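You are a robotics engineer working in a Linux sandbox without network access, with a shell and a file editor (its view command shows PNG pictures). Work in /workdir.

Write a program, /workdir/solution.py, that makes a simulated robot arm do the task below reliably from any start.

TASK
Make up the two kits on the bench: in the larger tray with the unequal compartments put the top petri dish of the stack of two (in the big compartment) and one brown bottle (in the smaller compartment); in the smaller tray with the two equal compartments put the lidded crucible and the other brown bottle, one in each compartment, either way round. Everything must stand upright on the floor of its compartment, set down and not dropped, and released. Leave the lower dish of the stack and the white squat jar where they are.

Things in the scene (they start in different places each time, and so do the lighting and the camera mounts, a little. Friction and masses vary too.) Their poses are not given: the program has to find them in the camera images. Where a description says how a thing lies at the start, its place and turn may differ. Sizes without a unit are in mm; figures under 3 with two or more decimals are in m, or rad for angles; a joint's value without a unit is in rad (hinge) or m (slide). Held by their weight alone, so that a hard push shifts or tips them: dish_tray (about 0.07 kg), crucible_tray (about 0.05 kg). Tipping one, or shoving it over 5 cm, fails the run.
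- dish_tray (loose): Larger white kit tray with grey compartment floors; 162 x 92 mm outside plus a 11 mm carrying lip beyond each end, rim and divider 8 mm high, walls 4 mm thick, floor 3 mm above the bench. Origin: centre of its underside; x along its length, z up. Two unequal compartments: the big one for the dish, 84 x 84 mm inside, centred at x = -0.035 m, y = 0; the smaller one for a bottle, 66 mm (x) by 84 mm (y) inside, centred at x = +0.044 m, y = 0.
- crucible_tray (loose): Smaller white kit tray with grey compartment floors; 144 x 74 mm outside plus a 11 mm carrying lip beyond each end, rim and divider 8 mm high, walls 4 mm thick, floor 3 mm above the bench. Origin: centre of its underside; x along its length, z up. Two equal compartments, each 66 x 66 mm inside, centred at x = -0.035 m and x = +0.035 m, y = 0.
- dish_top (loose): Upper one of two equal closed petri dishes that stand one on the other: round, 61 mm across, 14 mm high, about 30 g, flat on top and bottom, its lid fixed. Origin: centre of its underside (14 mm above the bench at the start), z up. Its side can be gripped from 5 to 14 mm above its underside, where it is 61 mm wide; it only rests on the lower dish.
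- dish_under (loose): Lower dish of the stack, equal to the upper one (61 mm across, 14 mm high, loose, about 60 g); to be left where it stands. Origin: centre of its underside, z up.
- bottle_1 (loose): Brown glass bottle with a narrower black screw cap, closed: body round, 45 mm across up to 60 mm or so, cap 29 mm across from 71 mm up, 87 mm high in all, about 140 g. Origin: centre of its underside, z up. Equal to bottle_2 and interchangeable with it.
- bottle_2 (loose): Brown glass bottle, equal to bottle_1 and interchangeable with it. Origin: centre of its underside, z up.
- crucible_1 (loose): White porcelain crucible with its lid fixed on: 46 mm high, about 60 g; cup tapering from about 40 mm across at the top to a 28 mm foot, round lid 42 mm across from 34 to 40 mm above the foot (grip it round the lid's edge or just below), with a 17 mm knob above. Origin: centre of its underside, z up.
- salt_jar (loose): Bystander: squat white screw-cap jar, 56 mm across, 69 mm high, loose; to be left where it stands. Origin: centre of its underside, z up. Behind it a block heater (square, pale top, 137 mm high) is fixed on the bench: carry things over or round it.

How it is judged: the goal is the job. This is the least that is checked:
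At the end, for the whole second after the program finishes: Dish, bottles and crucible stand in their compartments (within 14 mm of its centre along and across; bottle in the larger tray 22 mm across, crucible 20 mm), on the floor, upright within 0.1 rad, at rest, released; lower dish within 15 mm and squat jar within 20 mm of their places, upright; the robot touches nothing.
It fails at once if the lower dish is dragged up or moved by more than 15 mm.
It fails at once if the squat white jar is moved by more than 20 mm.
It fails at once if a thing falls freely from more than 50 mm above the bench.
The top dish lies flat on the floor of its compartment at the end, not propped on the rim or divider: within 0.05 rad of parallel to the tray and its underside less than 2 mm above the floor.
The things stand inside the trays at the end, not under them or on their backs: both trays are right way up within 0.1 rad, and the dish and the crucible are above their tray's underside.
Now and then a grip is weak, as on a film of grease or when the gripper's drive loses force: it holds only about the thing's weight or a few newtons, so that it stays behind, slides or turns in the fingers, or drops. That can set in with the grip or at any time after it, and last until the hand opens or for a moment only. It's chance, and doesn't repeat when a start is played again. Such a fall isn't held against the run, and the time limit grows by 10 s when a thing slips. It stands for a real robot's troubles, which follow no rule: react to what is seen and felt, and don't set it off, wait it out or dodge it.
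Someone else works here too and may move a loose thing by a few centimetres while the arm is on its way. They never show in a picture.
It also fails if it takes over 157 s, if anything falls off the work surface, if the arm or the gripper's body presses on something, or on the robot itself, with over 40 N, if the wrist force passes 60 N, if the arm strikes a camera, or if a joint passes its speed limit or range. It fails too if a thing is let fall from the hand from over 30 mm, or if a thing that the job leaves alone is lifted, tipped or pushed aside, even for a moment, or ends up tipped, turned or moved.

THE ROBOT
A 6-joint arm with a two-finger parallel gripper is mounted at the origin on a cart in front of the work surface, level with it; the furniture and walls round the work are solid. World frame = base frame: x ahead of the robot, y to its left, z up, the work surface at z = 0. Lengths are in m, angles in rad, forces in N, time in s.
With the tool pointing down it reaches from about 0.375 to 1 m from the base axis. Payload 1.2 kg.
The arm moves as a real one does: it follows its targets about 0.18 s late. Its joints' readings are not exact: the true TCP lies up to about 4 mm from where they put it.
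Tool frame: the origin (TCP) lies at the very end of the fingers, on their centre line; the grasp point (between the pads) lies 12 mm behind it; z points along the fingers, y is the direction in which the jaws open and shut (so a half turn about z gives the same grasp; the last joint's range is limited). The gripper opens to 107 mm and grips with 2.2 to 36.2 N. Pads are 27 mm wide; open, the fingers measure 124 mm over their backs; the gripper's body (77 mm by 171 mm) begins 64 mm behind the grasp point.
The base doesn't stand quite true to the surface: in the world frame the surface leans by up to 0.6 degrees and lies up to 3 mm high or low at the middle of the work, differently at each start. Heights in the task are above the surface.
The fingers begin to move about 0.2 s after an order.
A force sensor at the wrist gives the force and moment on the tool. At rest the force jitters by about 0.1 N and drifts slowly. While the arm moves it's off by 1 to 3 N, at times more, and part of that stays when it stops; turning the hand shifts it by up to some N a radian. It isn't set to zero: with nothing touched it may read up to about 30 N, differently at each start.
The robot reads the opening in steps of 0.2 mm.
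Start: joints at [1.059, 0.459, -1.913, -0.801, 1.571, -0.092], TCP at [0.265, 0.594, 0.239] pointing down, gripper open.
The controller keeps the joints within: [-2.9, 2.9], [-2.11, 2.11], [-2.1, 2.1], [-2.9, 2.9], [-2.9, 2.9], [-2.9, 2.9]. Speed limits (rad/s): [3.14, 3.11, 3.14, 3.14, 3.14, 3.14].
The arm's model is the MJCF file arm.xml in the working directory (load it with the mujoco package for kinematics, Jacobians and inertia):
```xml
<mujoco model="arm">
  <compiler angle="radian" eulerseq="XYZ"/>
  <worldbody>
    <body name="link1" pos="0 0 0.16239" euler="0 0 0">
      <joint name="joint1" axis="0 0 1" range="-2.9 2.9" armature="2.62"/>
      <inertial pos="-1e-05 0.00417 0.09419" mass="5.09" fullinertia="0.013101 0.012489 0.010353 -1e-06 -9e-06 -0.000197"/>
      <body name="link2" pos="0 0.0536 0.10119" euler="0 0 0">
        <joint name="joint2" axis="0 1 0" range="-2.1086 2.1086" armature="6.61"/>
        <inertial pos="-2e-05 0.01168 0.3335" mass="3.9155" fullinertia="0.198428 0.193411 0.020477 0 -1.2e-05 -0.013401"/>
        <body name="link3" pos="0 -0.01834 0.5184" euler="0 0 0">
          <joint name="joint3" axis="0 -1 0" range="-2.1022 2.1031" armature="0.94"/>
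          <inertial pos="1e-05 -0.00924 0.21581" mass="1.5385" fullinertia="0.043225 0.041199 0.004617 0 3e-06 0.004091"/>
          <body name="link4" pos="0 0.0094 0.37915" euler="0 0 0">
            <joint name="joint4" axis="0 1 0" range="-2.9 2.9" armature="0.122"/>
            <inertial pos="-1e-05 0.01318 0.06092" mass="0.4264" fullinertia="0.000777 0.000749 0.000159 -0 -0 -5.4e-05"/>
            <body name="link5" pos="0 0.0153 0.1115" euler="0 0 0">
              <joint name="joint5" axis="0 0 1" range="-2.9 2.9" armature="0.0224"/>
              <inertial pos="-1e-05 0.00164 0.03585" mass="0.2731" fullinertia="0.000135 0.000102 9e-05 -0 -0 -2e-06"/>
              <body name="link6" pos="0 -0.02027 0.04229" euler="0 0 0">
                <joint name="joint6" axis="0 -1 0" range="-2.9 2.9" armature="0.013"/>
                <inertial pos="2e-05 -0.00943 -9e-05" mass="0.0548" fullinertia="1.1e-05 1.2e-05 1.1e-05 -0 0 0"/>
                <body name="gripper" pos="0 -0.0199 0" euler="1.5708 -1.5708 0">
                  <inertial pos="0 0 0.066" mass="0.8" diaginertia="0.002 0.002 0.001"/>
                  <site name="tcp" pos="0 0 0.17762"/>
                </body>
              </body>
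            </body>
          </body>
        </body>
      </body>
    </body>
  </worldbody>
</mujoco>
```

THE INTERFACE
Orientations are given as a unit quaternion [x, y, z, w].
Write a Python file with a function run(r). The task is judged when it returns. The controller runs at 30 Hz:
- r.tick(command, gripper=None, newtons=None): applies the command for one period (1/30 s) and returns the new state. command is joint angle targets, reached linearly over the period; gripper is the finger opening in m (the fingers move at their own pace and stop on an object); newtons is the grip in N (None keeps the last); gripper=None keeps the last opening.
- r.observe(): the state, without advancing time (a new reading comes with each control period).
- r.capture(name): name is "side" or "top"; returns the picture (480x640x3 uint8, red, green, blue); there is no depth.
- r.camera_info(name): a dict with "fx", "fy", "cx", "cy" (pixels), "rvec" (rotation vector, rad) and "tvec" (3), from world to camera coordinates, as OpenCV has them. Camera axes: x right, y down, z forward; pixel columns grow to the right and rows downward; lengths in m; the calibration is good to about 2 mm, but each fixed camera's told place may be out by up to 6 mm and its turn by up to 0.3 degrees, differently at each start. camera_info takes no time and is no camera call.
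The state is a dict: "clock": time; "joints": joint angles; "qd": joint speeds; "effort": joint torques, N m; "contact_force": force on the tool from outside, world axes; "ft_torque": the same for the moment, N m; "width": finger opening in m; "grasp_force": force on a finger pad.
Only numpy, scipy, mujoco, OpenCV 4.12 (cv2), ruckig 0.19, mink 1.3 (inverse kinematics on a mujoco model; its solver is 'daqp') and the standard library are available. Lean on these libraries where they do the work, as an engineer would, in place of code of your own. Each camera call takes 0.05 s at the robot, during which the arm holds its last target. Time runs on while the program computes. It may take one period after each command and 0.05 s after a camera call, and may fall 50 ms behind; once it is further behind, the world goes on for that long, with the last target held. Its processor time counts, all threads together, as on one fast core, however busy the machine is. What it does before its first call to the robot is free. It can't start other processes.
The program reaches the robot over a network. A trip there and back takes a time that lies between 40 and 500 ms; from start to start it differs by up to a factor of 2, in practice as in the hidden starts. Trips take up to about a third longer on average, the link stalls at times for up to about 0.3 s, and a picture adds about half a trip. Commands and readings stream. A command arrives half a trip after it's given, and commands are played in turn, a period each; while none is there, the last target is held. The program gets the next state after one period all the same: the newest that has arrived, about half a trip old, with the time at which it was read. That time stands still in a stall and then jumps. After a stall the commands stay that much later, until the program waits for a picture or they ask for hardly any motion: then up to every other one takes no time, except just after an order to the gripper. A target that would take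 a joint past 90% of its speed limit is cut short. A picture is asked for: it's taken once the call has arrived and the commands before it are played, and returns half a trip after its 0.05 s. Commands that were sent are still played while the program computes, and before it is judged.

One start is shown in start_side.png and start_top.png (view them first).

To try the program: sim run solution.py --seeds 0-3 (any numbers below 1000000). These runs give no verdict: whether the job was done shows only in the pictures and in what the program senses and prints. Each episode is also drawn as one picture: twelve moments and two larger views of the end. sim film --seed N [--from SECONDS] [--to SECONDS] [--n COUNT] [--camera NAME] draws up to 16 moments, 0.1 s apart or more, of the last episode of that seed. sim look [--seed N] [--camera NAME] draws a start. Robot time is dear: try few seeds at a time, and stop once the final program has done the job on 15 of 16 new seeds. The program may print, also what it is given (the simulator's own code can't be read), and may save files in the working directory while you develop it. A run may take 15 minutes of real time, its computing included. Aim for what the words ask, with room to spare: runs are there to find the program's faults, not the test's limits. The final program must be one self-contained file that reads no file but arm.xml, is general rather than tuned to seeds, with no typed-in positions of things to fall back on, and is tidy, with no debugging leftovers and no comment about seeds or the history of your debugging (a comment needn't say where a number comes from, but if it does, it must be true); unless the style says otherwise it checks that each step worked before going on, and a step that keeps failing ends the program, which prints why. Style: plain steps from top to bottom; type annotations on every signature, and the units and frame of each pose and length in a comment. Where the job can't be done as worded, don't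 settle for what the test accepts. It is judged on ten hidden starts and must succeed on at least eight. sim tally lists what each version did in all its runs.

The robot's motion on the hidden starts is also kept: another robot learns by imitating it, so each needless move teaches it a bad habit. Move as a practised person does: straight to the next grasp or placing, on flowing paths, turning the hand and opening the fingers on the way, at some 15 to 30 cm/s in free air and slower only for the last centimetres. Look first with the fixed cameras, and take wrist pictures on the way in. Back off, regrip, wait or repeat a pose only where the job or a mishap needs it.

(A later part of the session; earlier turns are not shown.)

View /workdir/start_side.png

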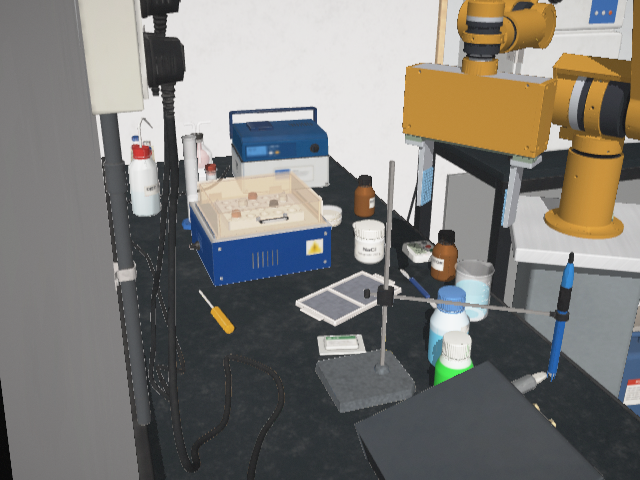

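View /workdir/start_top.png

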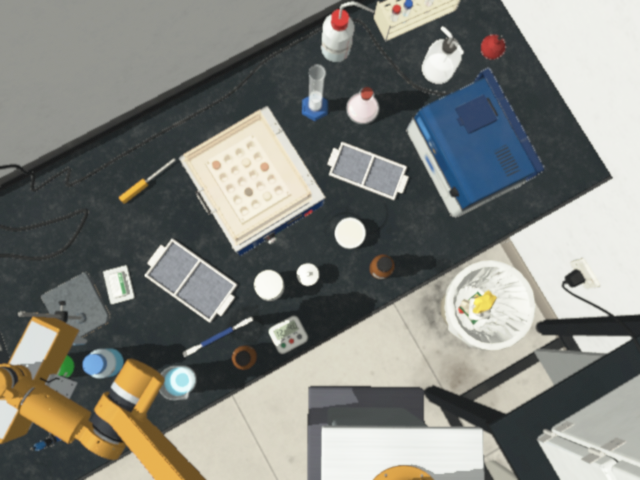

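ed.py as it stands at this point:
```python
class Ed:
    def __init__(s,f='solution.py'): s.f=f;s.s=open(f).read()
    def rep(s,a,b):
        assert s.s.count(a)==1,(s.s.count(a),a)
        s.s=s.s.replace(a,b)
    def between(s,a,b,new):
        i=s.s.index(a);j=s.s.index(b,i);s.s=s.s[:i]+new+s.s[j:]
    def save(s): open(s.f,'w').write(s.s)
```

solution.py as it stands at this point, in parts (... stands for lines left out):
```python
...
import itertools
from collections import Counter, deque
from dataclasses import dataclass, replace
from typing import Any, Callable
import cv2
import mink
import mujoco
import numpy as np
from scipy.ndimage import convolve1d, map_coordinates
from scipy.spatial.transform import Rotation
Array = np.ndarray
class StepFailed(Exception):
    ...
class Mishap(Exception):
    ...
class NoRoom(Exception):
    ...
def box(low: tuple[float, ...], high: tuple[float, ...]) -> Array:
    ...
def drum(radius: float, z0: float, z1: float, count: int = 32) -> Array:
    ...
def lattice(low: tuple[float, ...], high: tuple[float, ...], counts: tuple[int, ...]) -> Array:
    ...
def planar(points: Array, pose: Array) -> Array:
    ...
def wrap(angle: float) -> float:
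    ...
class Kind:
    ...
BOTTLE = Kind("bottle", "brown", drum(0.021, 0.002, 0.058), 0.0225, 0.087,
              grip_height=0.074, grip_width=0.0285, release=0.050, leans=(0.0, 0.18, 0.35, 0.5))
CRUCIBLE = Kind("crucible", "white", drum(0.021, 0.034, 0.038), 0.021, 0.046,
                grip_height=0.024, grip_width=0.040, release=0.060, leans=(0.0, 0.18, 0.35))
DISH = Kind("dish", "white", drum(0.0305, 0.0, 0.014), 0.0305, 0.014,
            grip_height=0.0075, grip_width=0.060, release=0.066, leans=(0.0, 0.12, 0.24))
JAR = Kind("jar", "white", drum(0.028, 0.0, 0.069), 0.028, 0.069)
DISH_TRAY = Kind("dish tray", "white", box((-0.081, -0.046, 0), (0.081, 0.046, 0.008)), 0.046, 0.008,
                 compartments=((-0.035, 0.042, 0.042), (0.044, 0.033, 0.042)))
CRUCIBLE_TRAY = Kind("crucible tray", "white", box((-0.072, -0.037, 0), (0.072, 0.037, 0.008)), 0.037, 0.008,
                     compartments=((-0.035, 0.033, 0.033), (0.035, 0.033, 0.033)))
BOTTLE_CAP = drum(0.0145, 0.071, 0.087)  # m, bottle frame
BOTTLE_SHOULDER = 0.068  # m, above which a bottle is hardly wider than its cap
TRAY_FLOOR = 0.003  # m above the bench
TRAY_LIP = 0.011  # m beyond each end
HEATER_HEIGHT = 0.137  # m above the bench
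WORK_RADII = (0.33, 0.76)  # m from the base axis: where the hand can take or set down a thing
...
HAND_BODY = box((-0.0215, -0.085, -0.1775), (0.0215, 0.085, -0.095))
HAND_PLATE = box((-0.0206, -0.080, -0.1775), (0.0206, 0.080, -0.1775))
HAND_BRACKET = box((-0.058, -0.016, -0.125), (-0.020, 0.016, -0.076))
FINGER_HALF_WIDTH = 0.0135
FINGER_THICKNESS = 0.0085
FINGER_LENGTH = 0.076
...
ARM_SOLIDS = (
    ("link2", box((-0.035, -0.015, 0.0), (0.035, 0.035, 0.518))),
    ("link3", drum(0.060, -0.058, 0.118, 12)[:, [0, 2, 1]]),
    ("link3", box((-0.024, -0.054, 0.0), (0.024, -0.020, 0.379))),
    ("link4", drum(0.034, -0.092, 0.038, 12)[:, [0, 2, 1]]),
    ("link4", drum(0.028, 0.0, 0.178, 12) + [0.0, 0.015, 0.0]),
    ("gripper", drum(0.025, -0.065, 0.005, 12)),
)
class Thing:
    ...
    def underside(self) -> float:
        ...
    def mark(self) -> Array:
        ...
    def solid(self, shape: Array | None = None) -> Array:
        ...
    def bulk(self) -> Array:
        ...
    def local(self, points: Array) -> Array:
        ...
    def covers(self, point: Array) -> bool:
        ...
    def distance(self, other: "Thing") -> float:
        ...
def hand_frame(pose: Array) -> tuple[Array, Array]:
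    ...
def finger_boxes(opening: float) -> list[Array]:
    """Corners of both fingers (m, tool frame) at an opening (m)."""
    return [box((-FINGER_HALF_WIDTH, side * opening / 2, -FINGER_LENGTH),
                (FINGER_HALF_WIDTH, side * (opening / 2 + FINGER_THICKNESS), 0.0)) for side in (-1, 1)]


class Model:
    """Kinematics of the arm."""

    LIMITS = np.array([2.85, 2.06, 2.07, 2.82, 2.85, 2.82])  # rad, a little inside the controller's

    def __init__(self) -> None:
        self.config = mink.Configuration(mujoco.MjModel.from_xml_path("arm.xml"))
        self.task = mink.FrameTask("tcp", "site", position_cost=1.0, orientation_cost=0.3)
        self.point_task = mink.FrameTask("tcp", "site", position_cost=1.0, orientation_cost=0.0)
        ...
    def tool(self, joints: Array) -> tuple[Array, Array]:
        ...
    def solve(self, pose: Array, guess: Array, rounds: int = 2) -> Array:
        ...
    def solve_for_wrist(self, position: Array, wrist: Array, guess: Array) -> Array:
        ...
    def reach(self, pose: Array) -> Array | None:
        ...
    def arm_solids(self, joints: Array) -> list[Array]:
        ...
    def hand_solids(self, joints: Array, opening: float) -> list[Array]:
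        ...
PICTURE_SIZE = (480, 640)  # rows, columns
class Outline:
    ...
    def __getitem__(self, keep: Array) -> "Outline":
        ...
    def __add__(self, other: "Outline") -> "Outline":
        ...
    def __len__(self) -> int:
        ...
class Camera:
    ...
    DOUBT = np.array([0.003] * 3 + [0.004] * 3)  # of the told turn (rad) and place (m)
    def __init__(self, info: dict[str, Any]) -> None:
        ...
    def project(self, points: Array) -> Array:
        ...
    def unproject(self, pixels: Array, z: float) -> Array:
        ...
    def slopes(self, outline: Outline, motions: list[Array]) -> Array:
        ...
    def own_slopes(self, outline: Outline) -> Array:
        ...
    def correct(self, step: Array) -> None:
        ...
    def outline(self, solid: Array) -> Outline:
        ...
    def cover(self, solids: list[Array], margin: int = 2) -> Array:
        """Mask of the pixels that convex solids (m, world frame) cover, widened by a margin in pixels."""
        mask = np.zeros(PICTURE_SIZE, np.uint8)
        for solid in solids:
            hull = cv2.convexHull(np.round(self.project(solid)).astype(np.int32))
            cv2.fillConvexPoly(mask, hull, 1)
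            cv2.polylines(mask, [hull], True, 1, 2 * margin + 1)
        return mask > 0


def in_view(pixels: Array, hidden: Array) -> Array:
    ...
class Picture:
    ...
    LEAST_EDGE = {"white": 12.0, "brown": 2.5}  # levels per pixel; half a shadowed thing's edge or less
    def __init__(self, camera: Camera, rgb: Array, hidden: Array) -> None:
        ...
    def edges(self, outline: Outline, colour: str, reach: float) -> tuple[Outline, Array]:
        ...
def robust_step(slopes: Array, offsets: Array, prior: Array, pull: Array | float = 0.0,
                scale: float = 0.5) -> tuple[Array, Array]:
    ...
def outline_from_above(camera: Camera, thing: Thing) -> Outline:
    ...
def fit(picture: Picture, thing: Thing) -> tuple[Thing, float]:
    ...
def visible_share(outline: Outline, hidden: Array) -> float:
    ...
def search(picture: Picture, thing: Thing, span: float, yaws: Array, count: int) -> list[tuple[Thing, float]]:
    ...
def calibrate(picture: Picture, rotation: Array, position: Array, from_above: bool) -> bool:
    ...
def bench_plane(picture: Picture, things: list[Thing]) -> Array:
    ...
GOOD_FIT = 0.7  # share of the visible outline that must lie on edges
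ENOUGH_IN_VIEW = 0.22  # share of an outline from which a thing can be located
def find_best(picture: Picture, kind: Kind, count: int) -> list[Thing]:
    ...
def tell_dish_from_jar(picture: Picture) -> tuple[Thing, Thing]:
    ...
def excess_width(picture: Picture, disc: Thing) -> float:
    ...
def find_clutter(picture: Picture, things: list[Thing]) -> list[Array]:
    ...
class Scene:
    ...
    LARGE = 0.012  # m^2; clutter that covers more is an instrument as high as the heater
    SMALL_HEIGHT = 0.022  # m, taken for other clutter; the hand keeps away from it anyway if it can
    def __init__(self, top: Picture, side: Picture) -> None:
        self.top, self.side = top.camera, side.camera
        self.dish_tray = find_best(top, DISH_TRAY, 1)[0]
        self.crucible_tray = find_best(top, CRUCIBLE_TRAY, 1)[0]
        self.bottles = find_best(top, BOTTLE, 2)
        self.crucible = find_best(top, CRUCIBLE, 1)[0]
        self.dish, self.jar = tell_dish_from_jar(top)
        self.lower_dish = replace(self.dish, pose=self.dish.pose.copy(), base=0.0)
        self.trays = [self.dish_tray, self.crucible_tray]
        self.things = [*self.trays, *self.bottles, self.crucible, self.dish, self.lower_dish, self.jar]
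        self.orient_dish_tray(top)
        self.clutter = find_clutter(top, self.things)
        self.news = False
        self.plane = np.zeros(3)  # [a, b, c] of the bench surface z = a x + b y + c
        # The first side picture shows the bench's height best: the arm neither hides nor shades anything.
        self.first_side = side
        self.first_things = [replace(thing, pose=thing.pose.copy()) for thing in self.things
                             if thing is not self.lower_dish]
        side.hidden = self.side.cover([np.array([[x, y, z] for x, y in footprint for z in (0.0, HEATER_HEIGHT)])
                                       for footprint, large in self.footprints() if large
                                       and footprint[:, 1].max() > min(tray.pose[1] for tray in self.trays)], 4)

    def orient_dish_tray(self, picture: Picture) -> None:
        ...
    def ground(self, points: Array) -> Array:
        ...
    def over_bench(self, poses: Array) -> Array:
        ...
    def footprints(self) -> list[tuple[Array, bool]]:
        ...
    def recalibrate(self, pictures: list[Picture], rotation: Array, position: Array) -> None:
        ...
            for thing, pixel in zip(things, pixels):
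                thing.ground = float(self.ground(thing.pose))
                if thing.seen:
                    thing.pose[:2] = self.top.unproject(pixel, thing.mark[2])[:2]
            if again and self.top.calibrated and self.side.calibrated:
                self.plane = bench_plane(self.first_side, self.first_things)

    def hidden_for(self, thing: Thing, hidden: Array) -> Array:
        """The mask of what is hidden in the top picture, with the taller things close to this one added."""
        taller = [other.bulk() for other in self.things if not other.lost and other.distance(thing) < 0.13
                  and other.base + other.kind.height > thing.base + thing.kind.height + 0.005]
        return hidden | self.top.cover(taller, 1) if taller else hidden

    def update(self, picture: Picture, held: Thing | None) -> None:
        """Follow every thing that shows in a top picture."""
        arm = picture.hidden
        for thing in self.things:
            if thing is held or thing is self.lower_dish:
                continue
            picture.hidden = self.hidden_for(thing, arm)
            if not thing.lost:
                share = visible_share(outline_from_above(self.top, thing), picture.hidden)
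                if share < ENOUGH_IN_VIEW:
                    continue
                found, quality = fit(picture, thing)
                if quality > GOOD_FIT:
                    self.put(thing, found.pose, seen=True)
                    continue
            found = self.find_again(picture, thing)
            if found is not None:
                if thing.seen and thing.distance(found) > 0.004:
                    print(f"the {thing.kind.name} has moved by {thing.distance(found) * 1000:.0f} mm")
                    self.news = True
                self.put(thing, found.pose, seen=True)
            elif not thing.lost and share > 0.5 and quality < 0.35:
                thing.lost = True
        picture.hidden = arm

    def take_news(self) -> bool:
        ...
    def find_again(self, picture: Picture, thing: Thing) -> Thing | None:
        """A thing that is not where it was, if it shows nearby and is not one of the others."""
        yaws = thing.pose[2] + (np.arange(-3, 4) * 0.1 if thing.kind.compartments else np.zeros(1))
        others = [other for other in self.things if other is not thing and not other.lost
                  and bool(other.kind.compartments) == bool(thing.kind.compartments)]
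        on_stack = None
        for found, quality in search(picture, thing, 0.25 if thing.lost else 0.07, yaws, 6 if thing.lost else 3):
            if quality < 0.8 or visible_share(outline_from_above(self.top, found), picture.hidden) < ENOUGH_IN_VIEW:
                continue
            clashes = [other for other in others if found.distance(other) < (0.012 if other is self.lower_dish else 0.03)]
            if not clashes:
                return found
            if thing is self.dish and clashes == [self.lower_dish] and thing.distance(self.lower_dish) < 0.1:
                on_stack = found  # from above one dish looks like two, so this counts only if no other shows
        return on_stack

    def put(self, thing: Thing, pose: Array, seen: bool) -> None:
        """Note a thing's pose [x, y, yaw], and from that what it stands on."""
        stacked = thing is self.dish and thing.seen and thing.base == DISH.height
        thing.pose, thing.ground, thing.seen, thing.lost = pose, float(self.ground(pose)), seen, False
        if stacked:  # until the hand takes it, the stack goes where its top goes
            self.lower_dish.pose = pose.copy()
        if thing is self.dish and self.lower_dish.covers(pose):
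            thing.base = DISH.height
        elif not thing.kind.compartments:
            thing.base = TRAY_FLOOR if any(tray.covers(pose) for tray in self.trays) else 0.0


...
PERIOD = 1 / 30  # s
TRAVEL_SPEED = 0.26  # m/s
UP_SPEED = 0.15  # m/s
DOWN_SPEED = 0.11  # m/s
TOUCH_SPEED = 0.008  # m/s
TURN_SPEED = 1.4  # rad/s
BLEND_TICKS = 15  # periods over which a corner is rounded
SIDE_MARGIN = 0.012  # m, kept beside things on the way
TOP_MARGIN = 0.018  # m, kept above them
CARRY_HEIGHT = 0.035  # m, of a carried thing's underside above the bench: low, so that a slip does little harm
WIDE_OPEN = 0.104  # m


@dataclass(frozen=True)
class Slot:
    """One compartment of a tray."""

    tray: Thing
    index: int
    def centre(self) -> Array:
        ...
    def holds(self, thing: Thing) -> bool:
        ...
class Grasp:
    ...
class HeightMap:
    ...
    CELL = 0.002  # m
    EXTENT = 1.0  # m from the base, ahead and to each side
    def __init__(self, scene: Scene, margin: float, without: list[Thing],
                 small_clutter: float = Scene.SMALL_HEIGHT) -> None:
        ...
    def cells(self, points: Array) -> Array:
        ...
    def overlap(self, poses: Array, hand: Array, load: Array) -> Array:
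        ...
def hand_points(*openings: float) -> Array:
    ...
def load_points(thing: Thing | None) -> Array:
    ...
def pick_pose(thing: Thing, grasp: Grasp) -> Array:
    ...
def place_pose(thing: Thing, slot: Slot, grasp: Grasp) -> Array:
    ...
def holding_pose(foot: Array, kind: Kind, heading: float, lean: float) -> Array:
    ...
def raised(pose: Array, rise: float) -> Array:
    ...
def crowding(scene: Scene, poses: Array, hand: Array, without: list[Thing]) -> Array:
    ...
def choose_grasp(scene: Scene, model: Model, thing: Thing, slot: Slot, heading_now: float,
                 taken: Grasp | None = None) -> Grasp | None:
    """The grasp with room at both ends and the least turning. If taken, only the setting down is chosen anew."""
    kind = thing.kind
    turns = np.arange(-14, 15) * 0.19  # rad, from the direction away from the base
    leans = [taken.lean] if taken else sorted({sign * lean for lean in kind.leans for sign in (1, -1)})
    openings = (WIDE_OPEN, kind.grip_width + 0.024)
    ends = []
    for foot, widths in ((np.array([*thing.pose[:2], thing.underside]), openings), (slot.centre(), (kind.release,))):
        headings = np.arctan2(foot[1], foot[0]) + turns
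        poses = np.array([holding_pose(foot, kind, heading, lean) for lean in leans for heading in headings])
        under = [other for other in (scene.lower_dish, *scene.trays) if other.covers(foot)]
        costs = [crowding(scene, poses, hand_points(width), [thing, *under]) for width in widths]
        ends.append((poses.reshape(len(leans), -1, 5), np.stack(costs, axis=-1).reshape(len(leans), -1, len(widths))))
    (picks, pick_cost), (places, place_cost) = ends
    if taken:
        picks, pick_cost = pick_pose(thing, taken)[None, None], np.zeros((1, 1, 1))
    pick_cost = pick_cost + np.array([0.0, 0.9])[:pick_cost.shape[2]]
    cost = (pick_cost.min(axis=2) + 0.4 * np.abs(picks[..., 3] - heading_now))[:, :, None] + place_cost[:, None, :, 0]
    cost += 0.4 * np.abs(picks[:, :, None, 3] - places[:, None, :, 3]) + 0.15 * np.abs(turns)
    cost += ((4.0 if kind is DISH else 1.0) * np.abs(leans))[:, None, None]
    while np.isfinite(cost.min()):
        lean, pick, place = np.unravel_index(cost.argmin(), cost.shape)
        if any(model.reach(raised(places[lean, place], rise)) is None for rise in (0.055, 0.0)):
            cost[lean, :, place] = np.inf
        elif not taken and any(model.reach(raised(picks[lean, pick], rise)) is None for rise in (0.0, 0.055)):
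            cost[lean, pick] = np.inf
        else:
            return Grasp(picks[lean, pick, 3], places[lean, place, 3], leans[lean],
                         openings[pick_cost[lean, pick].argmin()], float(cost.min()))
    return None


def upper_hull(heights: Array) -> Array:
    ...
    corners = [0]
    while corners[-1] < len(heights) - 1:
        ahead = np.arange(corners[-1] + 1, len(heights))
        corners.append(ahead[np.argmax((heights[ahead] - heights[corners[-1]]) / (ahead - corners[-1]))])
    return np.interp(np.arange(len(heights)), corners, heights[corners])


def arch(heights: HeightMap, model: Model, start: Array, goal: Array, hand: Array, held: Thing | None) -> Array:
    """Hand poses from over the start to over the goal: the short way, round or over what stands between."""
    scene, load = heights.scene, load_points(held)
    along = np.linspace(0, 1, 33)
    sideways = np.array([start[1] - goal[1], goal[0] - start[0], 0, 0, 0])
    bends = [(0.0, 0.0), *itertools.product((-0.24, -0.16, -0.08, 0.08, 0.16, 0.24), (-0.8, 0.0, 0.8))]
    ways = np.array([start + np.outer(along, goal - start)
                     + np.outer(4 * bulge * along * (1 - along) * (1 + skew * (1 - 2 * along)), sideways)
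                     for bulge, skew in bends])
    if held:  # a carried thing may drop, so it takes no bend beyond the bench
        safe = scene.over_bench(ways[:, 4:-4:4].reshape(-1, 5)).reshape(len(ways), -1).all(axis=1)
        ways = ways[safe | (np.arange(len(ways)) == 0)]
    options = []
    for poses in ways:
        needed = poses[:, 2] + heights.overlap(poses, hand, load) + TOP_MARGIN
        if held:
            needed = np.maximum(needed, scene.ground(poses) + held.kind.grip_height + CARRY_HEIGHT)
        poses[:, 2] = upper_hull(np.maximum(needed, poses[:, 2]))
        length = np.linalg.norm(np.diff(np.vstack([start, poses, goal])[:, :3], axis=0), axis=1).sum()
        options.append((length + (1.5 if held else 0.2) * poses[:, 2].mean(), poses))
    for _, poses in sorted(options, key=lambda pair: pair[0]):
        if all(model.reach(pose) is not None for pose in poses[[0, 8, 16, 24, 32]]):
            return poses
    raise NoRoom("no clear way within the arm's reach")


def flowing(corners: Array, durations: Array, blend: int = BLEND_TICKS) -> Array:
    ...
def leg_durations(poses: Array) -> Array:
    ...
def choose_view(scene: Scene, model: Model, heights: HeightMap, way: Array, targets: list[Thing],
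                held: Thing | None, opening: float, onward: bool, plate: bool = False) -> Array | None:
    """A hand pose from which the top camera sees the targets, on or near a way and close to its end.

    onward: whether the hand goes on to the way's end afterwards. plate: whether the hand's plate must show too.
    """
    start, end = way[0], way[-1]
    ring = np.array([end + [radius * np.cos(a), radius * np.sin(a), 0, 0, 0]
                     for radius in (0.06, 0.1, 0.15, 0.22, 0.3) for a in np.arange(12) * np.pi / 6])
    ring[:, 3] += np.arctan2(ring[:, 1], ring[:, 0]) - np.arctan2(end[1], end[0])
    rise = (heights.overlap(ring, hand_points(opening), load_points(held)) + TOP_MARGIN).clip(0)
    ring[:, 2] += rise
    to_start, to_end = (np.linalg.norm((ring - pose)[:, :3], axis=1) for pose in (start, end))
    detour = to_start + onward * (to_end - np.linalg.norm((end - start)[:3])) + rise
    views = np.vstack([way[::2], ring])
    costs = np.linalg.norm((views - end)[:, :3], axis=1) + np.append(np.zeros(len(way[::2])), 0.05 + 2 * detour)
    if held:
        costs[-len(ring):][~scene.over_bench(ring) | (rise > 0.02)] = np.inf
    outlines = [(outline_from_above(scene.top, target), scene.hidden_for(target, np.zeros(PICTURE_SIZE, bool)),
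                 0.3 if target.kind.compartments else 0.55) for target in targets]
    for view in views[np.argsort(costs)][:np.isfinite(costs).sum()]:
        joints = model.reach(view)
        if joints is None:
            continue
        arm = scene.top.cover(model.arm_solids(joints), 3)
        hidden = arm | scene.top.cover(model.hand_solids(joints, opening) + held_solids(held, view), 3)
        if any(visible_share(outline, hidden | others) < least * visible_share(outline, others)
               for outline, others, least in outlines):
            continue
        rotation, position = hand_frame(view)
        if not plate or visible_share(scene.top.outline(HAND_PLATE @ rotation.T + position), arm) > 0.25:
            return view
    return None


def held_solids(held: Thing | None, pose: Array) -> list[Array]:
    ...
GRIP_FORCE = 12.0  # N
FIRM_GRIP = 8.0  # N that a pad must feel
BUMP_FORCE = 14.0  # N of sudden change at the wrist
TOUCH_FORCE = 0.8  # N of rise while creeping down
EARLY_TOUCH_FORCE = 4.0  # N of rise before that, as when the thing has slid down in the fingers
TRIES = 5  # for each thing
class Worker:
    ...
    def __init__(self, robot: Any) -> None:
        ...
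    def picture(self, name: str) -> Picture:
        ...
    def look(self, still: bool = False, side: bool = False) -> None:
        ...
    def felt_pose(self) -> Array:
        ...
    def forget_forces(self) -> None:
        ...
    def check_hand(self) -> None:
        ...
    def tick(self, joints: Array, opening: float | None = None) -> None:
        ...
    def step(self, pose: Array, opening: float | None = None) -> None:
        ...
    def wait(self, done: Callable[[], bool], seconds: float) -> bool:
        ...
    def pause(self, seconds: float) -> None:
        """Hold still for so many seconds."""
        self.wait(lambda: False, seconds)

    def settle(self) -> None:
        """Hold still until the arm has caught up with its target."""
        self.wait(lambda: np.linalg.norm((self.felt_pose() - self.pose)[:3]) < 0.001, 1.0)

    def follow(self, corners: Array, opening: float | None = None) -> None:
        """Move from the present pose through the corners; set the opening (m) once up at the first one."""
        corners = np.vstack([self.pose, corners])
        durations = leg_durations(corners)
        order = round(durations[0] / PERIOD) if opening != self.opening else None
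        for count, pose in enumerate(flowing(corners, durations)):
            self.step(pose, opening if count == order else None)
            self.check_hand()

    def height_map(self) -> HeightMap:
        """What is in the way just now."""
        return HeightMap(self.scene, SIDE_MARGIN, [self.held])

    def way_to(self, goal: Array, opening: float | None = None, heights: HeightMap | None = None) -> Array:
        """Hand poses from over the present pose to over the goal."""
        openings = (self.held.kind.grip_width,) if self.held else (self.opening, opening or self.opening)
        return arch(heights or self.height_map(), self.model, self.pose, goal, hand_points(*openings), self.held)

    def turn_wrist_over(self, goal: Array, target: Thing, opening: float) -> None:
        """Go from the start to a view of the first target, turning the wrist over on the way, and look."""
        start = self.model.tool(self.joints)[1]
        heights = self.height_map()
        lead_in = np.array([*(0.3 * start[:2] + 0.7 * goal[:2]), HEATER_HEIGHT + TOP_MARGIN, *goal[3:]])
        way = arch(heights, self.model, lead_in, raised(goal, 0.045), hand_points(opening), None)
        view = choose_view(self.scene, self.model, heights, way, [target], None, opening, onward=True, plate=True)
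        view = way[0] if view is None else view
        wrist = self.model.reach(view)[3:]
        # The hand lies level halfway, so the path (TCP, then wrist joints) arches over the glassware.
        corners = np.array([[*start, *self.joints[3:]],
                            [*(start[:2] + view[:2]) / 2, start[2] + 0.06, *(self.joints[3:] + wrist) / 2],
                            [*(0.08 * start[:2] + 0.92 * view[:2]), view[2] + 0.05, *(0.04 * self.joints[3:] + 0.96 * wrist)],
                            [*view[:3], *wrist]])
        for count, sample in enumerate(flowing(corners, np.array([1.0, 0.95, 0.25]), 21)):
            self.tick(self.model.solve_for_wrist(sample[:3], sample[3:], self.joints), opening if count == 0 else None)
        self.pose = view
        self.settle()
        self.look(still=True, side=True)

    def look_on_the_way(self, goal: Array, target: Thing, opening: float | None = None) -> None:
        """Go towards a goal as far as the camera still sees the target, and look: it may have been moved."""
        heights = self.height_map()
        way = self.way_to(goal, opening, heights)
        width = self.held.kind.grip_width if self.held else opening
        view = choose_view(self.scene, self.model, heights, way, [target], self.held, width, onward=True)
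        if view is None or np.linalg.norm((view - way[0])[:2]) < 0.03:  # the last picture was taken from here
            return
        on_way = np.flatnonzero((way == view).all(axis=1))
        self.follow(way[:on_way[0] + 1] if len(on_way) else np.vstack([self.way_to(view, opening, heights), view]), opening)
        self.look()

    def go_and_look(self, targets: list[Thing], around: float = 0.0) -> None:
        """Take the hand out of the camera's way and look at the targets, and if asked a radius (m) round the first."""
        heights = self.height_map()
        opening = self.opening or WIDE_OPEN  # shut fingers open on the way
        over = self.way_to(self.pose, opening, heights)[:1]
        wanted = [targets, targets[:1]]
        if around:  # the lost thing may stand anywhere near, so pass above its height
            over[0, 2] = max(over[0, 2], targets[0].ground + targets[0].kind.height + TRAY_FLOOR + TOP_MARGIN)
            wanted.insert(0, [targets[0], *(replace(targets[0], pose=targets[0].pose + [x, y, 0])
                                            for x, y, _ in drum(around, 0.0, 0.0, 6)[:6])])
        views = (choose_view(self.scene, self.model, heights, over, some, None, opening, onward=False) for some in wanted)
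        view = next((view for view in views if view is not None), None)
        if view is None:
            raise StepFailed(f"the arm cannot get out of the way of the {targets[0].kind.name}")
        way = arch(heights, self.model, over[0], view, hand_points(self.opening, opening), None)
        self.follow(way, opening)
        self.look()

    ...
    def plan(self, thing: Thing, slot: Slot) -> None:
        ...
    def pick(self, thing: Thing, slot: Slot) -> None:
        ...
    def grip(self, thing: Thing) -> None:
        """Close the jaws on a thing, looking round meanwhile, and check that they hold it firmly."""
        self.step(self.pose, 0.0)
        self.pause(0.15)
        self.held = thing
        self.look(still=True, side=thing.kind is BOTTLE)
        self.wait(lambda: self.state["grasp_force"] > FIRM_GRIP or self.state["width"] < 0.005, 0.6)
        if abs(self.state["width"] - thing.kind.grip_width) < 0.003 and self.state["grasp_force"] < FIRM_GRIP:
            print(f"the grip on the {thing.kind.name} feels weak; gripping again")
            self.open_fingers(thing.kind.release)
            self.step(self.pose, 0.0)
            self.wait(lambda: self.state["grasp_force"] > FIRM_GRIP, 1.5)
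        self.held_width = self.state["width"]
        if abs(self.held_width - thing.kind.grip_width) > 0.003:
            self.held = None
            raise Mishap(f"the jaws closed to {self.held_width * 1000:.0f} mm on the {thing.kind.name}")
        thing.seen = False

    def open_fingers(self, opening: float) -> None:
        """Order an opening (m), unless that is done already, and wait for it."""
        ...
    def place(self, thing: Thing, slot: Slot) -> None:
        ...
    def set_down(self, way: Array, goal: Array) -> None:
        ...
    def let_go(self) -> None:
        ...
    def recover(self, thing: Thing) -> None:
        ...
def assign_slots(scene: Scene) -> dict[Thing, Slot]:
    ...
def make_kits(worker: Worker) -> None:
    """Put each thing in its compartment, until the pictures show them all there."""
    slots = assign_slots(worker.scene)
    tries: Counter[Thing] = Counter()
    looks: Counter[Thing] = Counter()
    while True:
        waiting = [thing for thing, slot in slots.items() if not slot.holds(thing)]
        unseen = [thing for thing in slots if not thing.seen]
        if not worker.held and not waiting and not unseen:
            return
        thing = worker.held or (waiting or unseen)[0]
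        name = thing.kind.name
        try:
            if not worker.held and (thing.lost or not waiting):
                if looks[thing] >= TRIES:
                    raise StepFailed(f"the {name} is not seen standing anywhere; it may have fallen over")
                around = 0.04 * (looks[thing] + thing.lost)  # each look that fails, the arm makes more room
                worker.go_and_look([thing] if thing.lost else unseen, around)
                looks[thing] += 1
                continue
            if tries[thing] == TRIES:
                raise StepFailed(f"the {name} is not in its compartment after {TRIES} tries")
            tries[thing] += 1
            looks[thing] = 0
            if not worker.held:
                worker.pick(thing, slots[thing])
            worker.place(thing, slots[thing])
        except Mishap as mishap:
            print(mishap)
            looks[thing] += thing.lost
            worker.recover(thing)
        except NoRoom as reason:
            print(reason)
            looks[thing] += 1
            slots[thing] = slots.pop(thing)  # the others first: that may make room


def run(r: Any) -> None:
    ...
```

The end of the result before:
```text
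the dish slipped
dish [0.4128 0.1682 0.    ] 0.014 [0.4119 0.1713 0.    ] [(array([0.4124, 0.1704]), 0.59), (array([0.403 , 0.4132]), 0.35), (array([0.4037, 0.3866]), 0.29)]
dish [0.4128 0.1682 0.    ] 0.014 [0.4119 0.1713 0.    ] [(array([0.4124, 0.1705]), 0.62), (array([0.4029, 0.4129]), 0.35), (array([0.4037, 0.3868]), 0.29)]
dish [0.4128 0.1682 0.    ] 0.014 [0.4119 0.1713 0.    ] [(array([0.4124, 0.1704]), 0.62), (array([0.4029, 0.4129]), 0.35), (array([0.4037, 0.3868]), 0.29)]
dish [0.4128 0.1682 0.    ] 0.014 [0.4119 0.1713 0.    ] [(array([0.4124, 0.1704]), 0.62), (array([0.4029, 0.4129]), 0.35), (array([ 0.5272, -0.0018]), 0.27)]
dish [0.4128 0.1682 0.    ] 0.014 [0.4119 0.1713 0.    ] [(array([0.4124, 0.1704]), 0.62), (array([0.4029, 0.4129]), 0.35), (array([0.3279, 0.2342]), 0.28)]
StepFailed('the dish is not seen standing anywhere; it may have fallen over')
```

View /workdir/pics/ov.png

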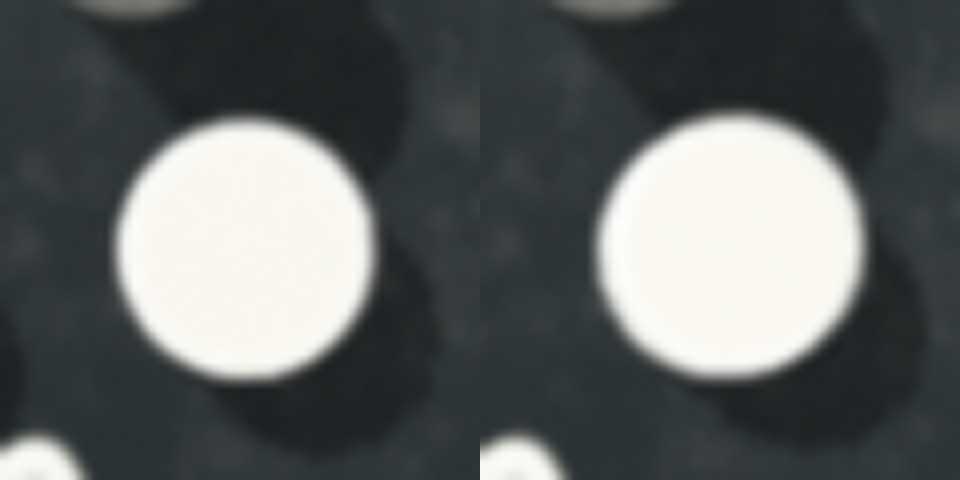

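```bash
cd /workdir; python - <<'E'
from ed import *
e=Ed()
e.between("    def hidden_for","    def update(",'''    def hidden_for(self, thing: Thing, hidden: Array) -> Array:
        """The mask of what is hidden in the top picture, with the things added that hide this one or blend with it."""
        solids = [other.bulk() for other in self.things if not other.lost and other.distance(thing) < 0.13
                  and other.base + other.kind.height > thing.base + thing.kind.height + 0.005]
        if thing is self.dish and not self.stack_whole:
            solids.append(self.lower_dish.solid())
        return hidden | self.top.cover(solids, 0) if solids else hidden

''')
e.rep("            if not thing.lost:\n                share","            if not thing.lost:\n                share")
e.rep('''            found = self.find_again(picture, thing)
''','''            found = self.find_again(picture, thing)
            if found is None and thing is self.dish and thing.lost and thing.distance(self.lower_dish) < 0.1:
                picture.hidden = arm  # no second dish shows, so it may have stayed squarely on the lower one
                found, quality = fit(picture, replace(thing, pose=self.lower_dish.pose, base=DISH.height))
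                found = found if quality > 0.35 else None
''')
e.between("        on_stack = None\n","    def put(",'''        for found, quality in search(picture, thing, 0.25 if thing.lost else 0.07, yaws, 6 if thing.lost else 3):
            if (quality > 0.75 and visible_share(outline_from_above(self.top, found), picture.hidden) > ENOUGH_IN_VIEW
                    and all(found.distance(other) > 0.03 for other in others)):
                return found
        return None

''')
e.rep("if other is not thing and not other.lost\n","if other not in (thing, self.lower_dish) and not other.lost\n")
e.rep('''        stacked = thing is self.dish and thing.seen and thing.base == DISH.height
''','')
e.rep("        if stacked:  # until the hand takes it, the stack goes where its top goes","        if thing is self.dish and self.stack_whole:")
e.rep("        self.news = False\n","        self.stack_whole = True  # until the hand takes the top dish, the lower one is where that is\n        self.news = False\n")
e.rep('''        thing.seen = False

''','''        thing.seen = False
        self.scene.stack_whole &= thing is not self.scene.dish

''')
# opening later on the way
e.rep('''def arch(heights: HeightMap, model: Model, start: Array, goal: Array, hand: Array, held: Thing | None) -> Array:
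    """Hand poses from over the start to over the goal: the short way, round or over what stands between."""
''','''def away_enough(poses: Array) -> Array:
    """Which hand poses of a way are far enough from its start, if it is long enough, for the fingers to open."""
    distances = np.linalg.norm(poses[:, :2] - poses[0, :2], axis=1)
    return distances >= np.clip(distances[-1] - 0.07, 0.0, 0.05)


def arch(heights: HeightMap, model: Model, start: Array, goal: Array, openings: tuple[float, float],
         held: Thing | None) -> Array:
    """Hand poses from over the start to over the goal: the short way, round or over what stands between.

    openings: of the jaws (m) at the start and at the goal.
    """
''')
e.rep("        needed = poses[:, 2] + heights.overlap(poses, hand, load) + TOP_MARGIN\n",'''        needed = poses[:, 2] + TOP_MARGIN + np.where(away_enough(poses), heights.overlap(poses, hand, load),
                                                     heights.overlap(poses, hand_at_start, load))
''')
e.rep("    scene, load = heights.scene, load_points(held)\n","    scene, load = heights.scene, load_points(held)\n    hand_at_start, hand = hand_points(openings[0]), hand_points(*openings)\n")
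e.between("    def follow(self","    def turn_wrist_over",'''    def follow(self, corners: Array, opening: float | None = None) -> None:
        """Move from the present pose through the corners, going over to an opening (m) on the way."""
        corners = np.vstack([self.pose, corners])
        poses = flowing(corners, leg_durations(corners))
        risen = poses[:, 2] > corners[1, 2] - 0.008
        for pose, clear in zip(poses, away_enough(poses) & np.maximum.accumulate(risen)):
            self.step(pose, opening if clear and opening != self.opening else None)
            self.check_hand()

    def height_map(self, margin: float = SIDE_MARGIN) -> HeightMap:
        """What is in the way just now, widened by a margin (m)."""
        return HeightMap(self.scene, margin, [self.held])

    def way_to(self, goal: Array, opening: float | None = None, start: Array | None = None) -> Array:
        """Hand poses from over the start, or else the present pose, to over the goal, reached with an opening (m)."""
        start = self.pose if start is None else start
        now = self.held_width if self.held else self.opening
        for margin in (SIDE_MARGIN, SIDE_MARGIN / 3):
            way = arch(self.height_map(margin), self.model, start, goal, (now, opening or now), self.held)
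            if way is not None:
                return way
        raise NoRoom("there is no clear way within the arm's reach")

''')
e.rep('''    raise NoRoom("no clear way within the arm's reach")''',"    return None")
e.rep("         held: Thing | None) -> Array:\n    \"\"\"Hand poses from over the start","         held: Thing | None) -> Array | None:\n    \"\"\"Hand poses from over the start")
e.rep("    openings: of the jaws (m) at the start and at the goal.\n","    openings: of the jaws (m) at the start and at the goal. None if every way leads out of reach.\n")
e.rep('''        heights = self.height_map()
        lead_in''','''        lead_in''')
e.rep('''        way = arch(heights, self.model, lead_in, raised(goal, 0.045), hand_points(opening), None)
        view = choose_view(self.scene, self.model, heights, way,''','''        way = self.way_to(raised(goal, 0.045), opening, lead_in)
        view = choose_view(self.scene, self.model, self.height_map(), way,''')
e.between("        heights = self.height_map()\n        way = self.way_to(goal, opening, heights)","    def go_and_look",'''        way = self.way_to(goal, opening)
        width = self.held_width if self.held else opening
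        view = choose_view(self.scene, self.model, self.height_map(), way, [target], self.held, width, onward=True)
        if view is not None and np.linalg.norm((view - way[0])[:2]) > 0.03:  # else the last picture has to do
            self.follow(self.way_to(view, opening), opening)
            self.look()

''')
e.rep("self.way_to(self.pose, opening, heights)[:1]","self.way_to(self.pose, opening)[:1]")
e.rep('''        way = arch(heights, self.model, over[0], view, hand_points(self.opening, opening), None)
        self.follow(way, opening)''','''        self.follow(self.way_to(view, opening, over[0]), opening)''')
e.rep('''    if held:
        costs[-len(ring):]''','''    if onward and not plate:
        costs[-len(ring):][detour > MOST_DETOUR] = np.inf
    if held:
        costs[-len(ring):]''')
e.rep("WIDE_OPEN = 0.104  # m\n","WIDE_OPEN = 0.104  # m\nMOST_DETOUR = 0.06  # m that a way may grow by, for a look at its goal\n")
e.rep("LIMITS = np.array([2.85, 2.06, 2.07, 2.82, 2.85, 2.82])","LIMITS = np.array([2.85, 2.06, 2.07, 2.84, 2.85, 2.84])")
e.rep("is None for rise in (0.055, 0.0)","is None for rise in (0.065, 0.0)")
e.rep("around = 0.04 * (looks[thing] + thing.lost)  # each look that fails, the arm makes more room","around = 0.04 * (looks[thing] + thing.lost * max(tries[thing], 1))  # more room after each failure")
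e.save()
E
grep -n "polylines(mask" solution.py; sim run dev.py --seeds 8,11,12,13,14,15,16,17 | grep -v "view.*'on'"
```

```text
326:            cv2.polylines(mask, [hull], True, 1, 2 * margin + 1)
seed 8: ran (33.8 s, 0.35 s of it while the program computed)
  peaks (forces smoothed over 0.04 s; joint_speed as a share of its limit): {'wrist_N': 8.09, 'joint_speed': 0.52}; upsets: ['dish_tray was moved 16 mm at 13.2 s']
  printed:
      6.5 picked bottle [0.4868 0.2148 0.078  0.4073 0.    ] w 0.0285 cost 0.1 open 0.104
      9.9   down dz mm 0.7 peak z 0.124 [0.4539 0.4597 0.0807 0.4051 0.    ]
     14.1 the dish tray has moved by 16 mm
     14.2 picked bottle [0.5    0.0685 0.0778 0.3261 0.    ] w 0.0285 cost 0.1 open 0.104
     17.3   down dz mm 0.7 peak z 0.113 [0.6628 0.1315 0.0802 0.3859 0.    ]
     17.8   view crucible None
     20.4 picked crucible [ 0.506  -0.0204  0.0276  0.3397  0.    ] w 0.0393 cost 0.1 open 0.104
     24.5   down dz mm 0.1 peak z 0.083 [0.4104 0.4047 0.0308 0.3968 0.    ]
     27.2 picked dish [ 0.4367  0.2797  0.0252 -0.1904  0.    ] w 0.0601 cost 1.2 open 0.104
     30.7   down dz mm 0.7 peak z 0.045 [0.6358 0.058  0.0134 0.4701 0.    ]
     32.4 DONE
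     32.4 plane [-3.8446 -0.1614  5.4402] final [('bottle', [-0.6, -0.3]), ('bottle', [1.6, -0.7]), ('crucible', [0.7, 0.7]), ('dish', [0.1, 0.1])]
    weak []
    log 0.20369
seed 11: ran (34.28 s, 0.32 s of it while the program computed)
  peaks (forces smoothed over 0.04 s; joint_speed as a share of its limit): {'wrist_N': 11.75, 'joint_speed': 0.5}
  printed:
      6.5 picked bottle [0.4811 0.0868 0.0743 0.364  0.    ] w 0.0285 cost 0.1 open 0.104
     10.4   down dz mm 0.0 peak z 0.138 [0.4594 0.4489 0.0766 0.3962 0.    ]
     14.7 picked bottle [0.4379 0.019  0.0742 0.4235 0.    ] w 0.0285 cost 0.1 open 0.104
     17.9   down dz mm 0.9 peak z 0.11 [0.6289 0.0423 0.0778 0.4463 0.    ]
     21.7 picked crucible [0.4065 0.269  0.024  0.0136 0.    ] w 0.0399 cost 1.3 open 0.064
     24.6   down dz mm 0.5 peak z 0.059 [0.4075 0.4027 0.0269 0.3981 0.    ]
     28.1 picked dish [ 0.4119  0.1712  0.0216 -0.1753  0.24  ] w 0.0599 cost 1.5 open 0.104
     31.2   down dz mm 1.0 peak z 0.043 [ 0.569  -0.0073  0.0111 -0.2034  0.24  ]
     32.9 DONE
     32.9 plane [ 1.7934 -1.2598 -0.4154] final [('bottle', [1.2, -1.2]), ('bottle', [-0.4, -0.5]), ('crucible', [0.3, 1.2]), ('dish', [0.7, -0.3])]
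    weak []
    log 0.19608
seed 12: ran (37.0 s, 0.47 s of it while the program computed)
  peaks (forces smoothed over 0.04 s; joint_speed as a share of its limit): {'wrist_N': 19.84, 'joint_speed': 0.5}
  printed:
      6.9 picked bottle [0.4362 0.1647 0.0782 0.3632 0.18  ] w 0.0285 cost 0.2 open 0.104
     10.5   down dz mm 3.2 peak z 0.123 [0.5244 0.4773 0.0781 0.3582 0.18  ]
     15.3 picked bottle [0.5246 0.0372 0.0798 0.4504 0.18  ] w 0.0285 cost 0.3 open 0.104
     18.4   down dz mm 1.6 peak z 0.114 [0.6834 0.1157 0.0824 0.3574 0.18  ]
     19.0   view crucible None
     20.6 the hand ran into something
     24.6 picked crucible [ 0.5608 -0.0448  0.0303 -0.2699  0.    ] w 0.04 cost 0.6 open 0.104
     27.5   down dz mm 1.8 peak z 0.065 [0.6336 0.0694 0.0321 0.1082 0.    ]
     31.6 picked dish [ 0.4507  0.2775  0.0246 -0.0182  0.24  ] w 0.0599 cost 1.7 open 0.104
     33.8   down dz mm 1.5 peak z 0.046 [ 0.4679  0.4231  0.0121 -0.0254  0.24  ]
     35.6 DONE
     35.6 plane [ 0.8919 -8.9568  5.2396] final [('bottle', [-0.4, -0.4]), ('bottle', [1.3, -1.4]), ('crucible', [0.8, 0.1]), ('dish', [0.9, 1.9])]
    weak [(20.5, 2.8), (20.8, 6.6), (21.2, 1.6), (21.5, 1.9)]
    log 0.18039
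seed 13: ran (33.98 s, 0.53 s of it while the program computed)
  peaks (forces smoothed over 0.04 s; joint_speed as a share of its limit): {'wrist_N': 10.66, 'joint_speed': 0.5}; upsets: ['dish_tray was moved 32 mm at 2.8 s']
  printed:
      4.7 the dish tray has moved by 32 mm
      6.6 picked bottle [0.4287 0.1371 0.0775 0.3095 0.    ] w 0.0285 cost 0.1 open 0.104
     10.1   down dz mm 2.0 peak z 0.112 [0.4575 0.4381 0.0799 0.3834 0.    ]
     14.6 picked bottle [0.5124 0.0516 0.0771 0.6705 0.    ] w 0.0285 cost 0.2 open 0.104
     17.7   down dz mm -0.0 peak z 0.112 [0.6772 0.0956 0.0798 0.7098 0.    ]
     18.3   view crucible None
     20.8 picked crucible [ 0.5341 -0.0467  0.0275  0.1028  0.    ] w 0.0399 cost 0.3 open 0.104
     24.0   down dz mm 0.8 peak z 0.062 [0.6221 0.0533 0.0299 0.2759 0.    ]
     27.8 picked dish [0.4795 0.2051 0.025  0.0235 0.    ] w 0.0599 cost 0.8 open 0.104
     30.8   down dz mm 1.1 peak z 0.046 [ 0.4034  0.3804  0.014  -0.0051  0.    ]
     32.6 DONE
     32.6 plane [-4.0956 -0.7983  5.6485] final [('bottle', [0.3, -0.3]), ('bottle', [1.0, -1.7]), ('crucible', [0.2, -0.1]), ('dish', [1.2, 1.5])]
    weak []
    log 0.21710
seed 14: ran (35.34 s, 0.35 s of it while the program computed)
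  peaks (forces smoothed over 0.04 s; joint_speed as a share of its limit): {'wrist_N': 15.02, 'joint_speed': 0.52}
  printed:
      0.6   view bottle (0.25, 'DETOUR 0.18')
      7.2 picked bottle [0.3954 0.1563 0.0782 0.0054 0.    ] w 0.0285 cost 0.3 open 0.104
     11.0   down dz mm 1.7 peak z 0.111 [0.4646 0.472  0.0795 0.0381 0.    ]
     15.3 picked bottle [0.4579 0.1126 0.0778 0.0512 0.    ] w 0.0285 cost 0.0 open 0.104
     18.8   down dz mm 2.3 peak z 0.117 [0.673  0.0933 0.0804 0.1373 0.    ]
     19.4   view crucible None
     22.1 picked crucible [0.5512 0.0047 0.0277 1.3386 0.    ] w 0.0391 cost 1.1 open 0.104
     24.6   down dz mm 6.0 peak z 0.062 [0.6453 0.0299 0.0302 1.5657 0.    ]
     28.6 picked dish [0.4618 0.218  0.0244 1.0111 0.12  ] w 0.0599 cost 1.6 open 0.104
     31.9   down dz mm 0.9 peak z 0.084 [0.4402 0.3977 0.0125 2.0633 0.12  ]
     33.9 DONE
     33.9 plane [-1.8509 -4.3696  4.7074] final [('bottle', [-1.3, -0.0]), ('bottle', [-0.1, -0.0]), ('crucible', [-0.2, 1.0]), ('dish', [0.1, 0.3])]
    weak [(22.4, 6.0)]
    log 0.21672
seed 15: ran (41.91 s, 0.57 s of it while the program computed)
  peaks (forces smoothed over 0.04 s; joint_speed as a share of its limit): {'wrist_N': 26.25, 'joint_speed': 0.5}
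  printed:
      6.8 picked bottle [0.3875 0.4073 0.0761 0.8096 0.18  ] w 0.0285 cost 0.2 open 0.104
      6.8   view crucible tray (0.12, 'DETOUR 0.04')
     10.3   down dz mm 1.3 peak z 0.112 [0.5442 0.4906 0.0794 0.7323 0.18  ]
     15.4 picked bottle [ 0.4586 -0.0027  0.0737  0.7545  0.18  ] w 0.0285 cost 0.3 open 0.104
     18.8   down dz mm 1.7 peak z 0.109 [0.6831 0.075  0.077  0.6792 0.18  ]
     22.7 picked crucible [0.478  0.1784 0.0243 1.1161 0.    ] w 0.0402 cost 1.8 open 0.104
     23.4 the crucible slipped
     26.9 picked crucible [0.4768 0.1787 0.0243 1.1185 0.    ] w 0.0399 cost 1.8 open 0.104
     30.6   down dz mm 0.8 peak z 0.081 [0.5005 0.4366 0.0292 1.6673 0.    ]
     35.3 picked dish [0.5239 0.0839 0.0213 1.4889 0.    ] w 0.0599 cost 0.6 open 0.104
     38.4   down dz mm -0.1 peak z 0.042 [0.6229 0.0256 0.0104 1.3705 0.    ]
     40.5 DONE
     40.5 plane [ 2.5852  6.3019 -2.0854] final [('bottle', [-2.0, 1.3]), ('bottle', [-0.2, 0.1]), ('crucible', [-0.1, 1.1]), ('dish', [-1.0, 0.3])]
    weak [(22.9, 3.7), (23.2, 1.5)]
    log 0.21010
seed 16: ran (36.78 s, 0.49 s of it while the program computed)
  peaks (forces smoothed over 0.04 s; joint_speed as a share of its limit): {'wrist_N': 8.49, 'joint_speed': 0.52}; upsets: ['dish_tray was moved 20 mm at 2.8 s']
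  printed:
      4.8 the dish tray has moved by 19 mm
      6.8 picked bottle [0.5152 0.1869 0.0802 0.348  0.    ] w 0.0285 cost 0.1 open 0.104
     10.6   down dz mm 0.6 peak z 0.144 [0.4998 0.4478 0.0822 0.3505 0.    ]
     15.0 picked bottle [0.4638 0.0886 0.0803 0.9488 0.18  ] w 0.0285 cost 0.5 open 0.104
     18.3   down dz mm 0.4 peak z 0.115 [0.7004 0.1161 0.0832 0.9242 0.18  ]
     22.4 picked crucible [0.4335 0.2808 0.0296 0.5743 0.    ] w 0.0397 cost 0.7 open 0.104
     26.2   down dz mm 0.8 peak z 0.075 [0.6794 0.0501 0.0332 0.8315 0.    ]
     26.8   view dish None
     29.3 picked dish [ 0.4544 -0.0098  0.0278  0.1685  0.12  ] w 0.0601 cost 1.1 open 0.104
     33.4   down dz mm -0.2 peak z 0.09 [0.4497 0.3869 0.0158 0.1388 0.12  ]
     35.3 DONE
     35.3 plane [ 0.7866 -2.0529  5.9041] final [('bottle', [0.8, -0.0]), ('bottle', [-1.2, 0.9]), ('crucible', [-0.4, 0.5]), ('dish', [0.3, 2.0])]
    weak [(22.4, 9.1)]
    log 0.20138
seed 17: ran (34.89 s, 0.35 s of it while the program computed)
  peaks (forces smoothed over 0.04 s; joint_speed as a share of its limit): {'wrist_N': 11.8, 'joint_speed': 0.5}
  printed:
      6.4 picked bottle [0.4042 0.1454 0.0784 0.3498 0.    ] w 0.0285 cost 0.1 open 0.104
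     10.0   down dz mm 2.7 peak z 0.125 [0.4659 0.4752 0.0823 0.4206 0.    ]
     14.4 picked bottle [0.5068 0.0939 0.078  0.7531 0.18  ] w 0.0285 cost 0.4 open 0.104
     14.4   view dish tray (0.12, 'DETOUR 0.02')
     17.3   down dz mm 1.0 peak z 0.112 [0.5908 0.0365 0.08   0.6332 0.18  ]
     17.9   view crucible (0.12, 'DETOUR 0.05')
     21.2 picked crucible [0.4464 0.0082 0.0269 0.5879 0.18  ] w 0.0397 cost 0.6 open 0.104
     25.1   down dz mm 1.4 peak z 0.075 [0.4322 0.4145 0.0324 0.3832 0.18  ]
     27.8 picked dish [0.4156 0.2764 0.026  0.2069 0.    ] w 0.0601 cost 0.4 open 0.104
     31.7   down dz mm -0.5 peak z 0.045 [ 0.543  -0.0257  0.0134  0.1423  0.    ]
     33.5 DONE
     33.5 plane [0.0665 5.7724 2.857 ] final [('bottle', [-0.6, -1.1]), ('bottle', [0.0, -2.0]), ('crucible', [1.0, 0.1]), ('dish', [-1.0, 0.8])]
    weak [(21.2, 9.1)]
    log 0.21401
seed 8 drawn, picture: /workdir/pics/film_35_8.png
seed 11 drawn, picture: /workdir/pics/film_35_11.png
seed 12 drawn, picture: /workdir/pics/film_35_12.png
seed 13 drawn, picture: /workdir/pics/film_35_13.png
seed 14 drawn, picture: /workdir/pics/film_35_14.png
seed 15 drawn, picture: /workdir/pics/film_35_15.png
seed 16 drawn, picture: /workdir/pics/film_35_16.png
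seed 17 drawn, picture: /workdir/pics/film_35_17.png
8 run
```

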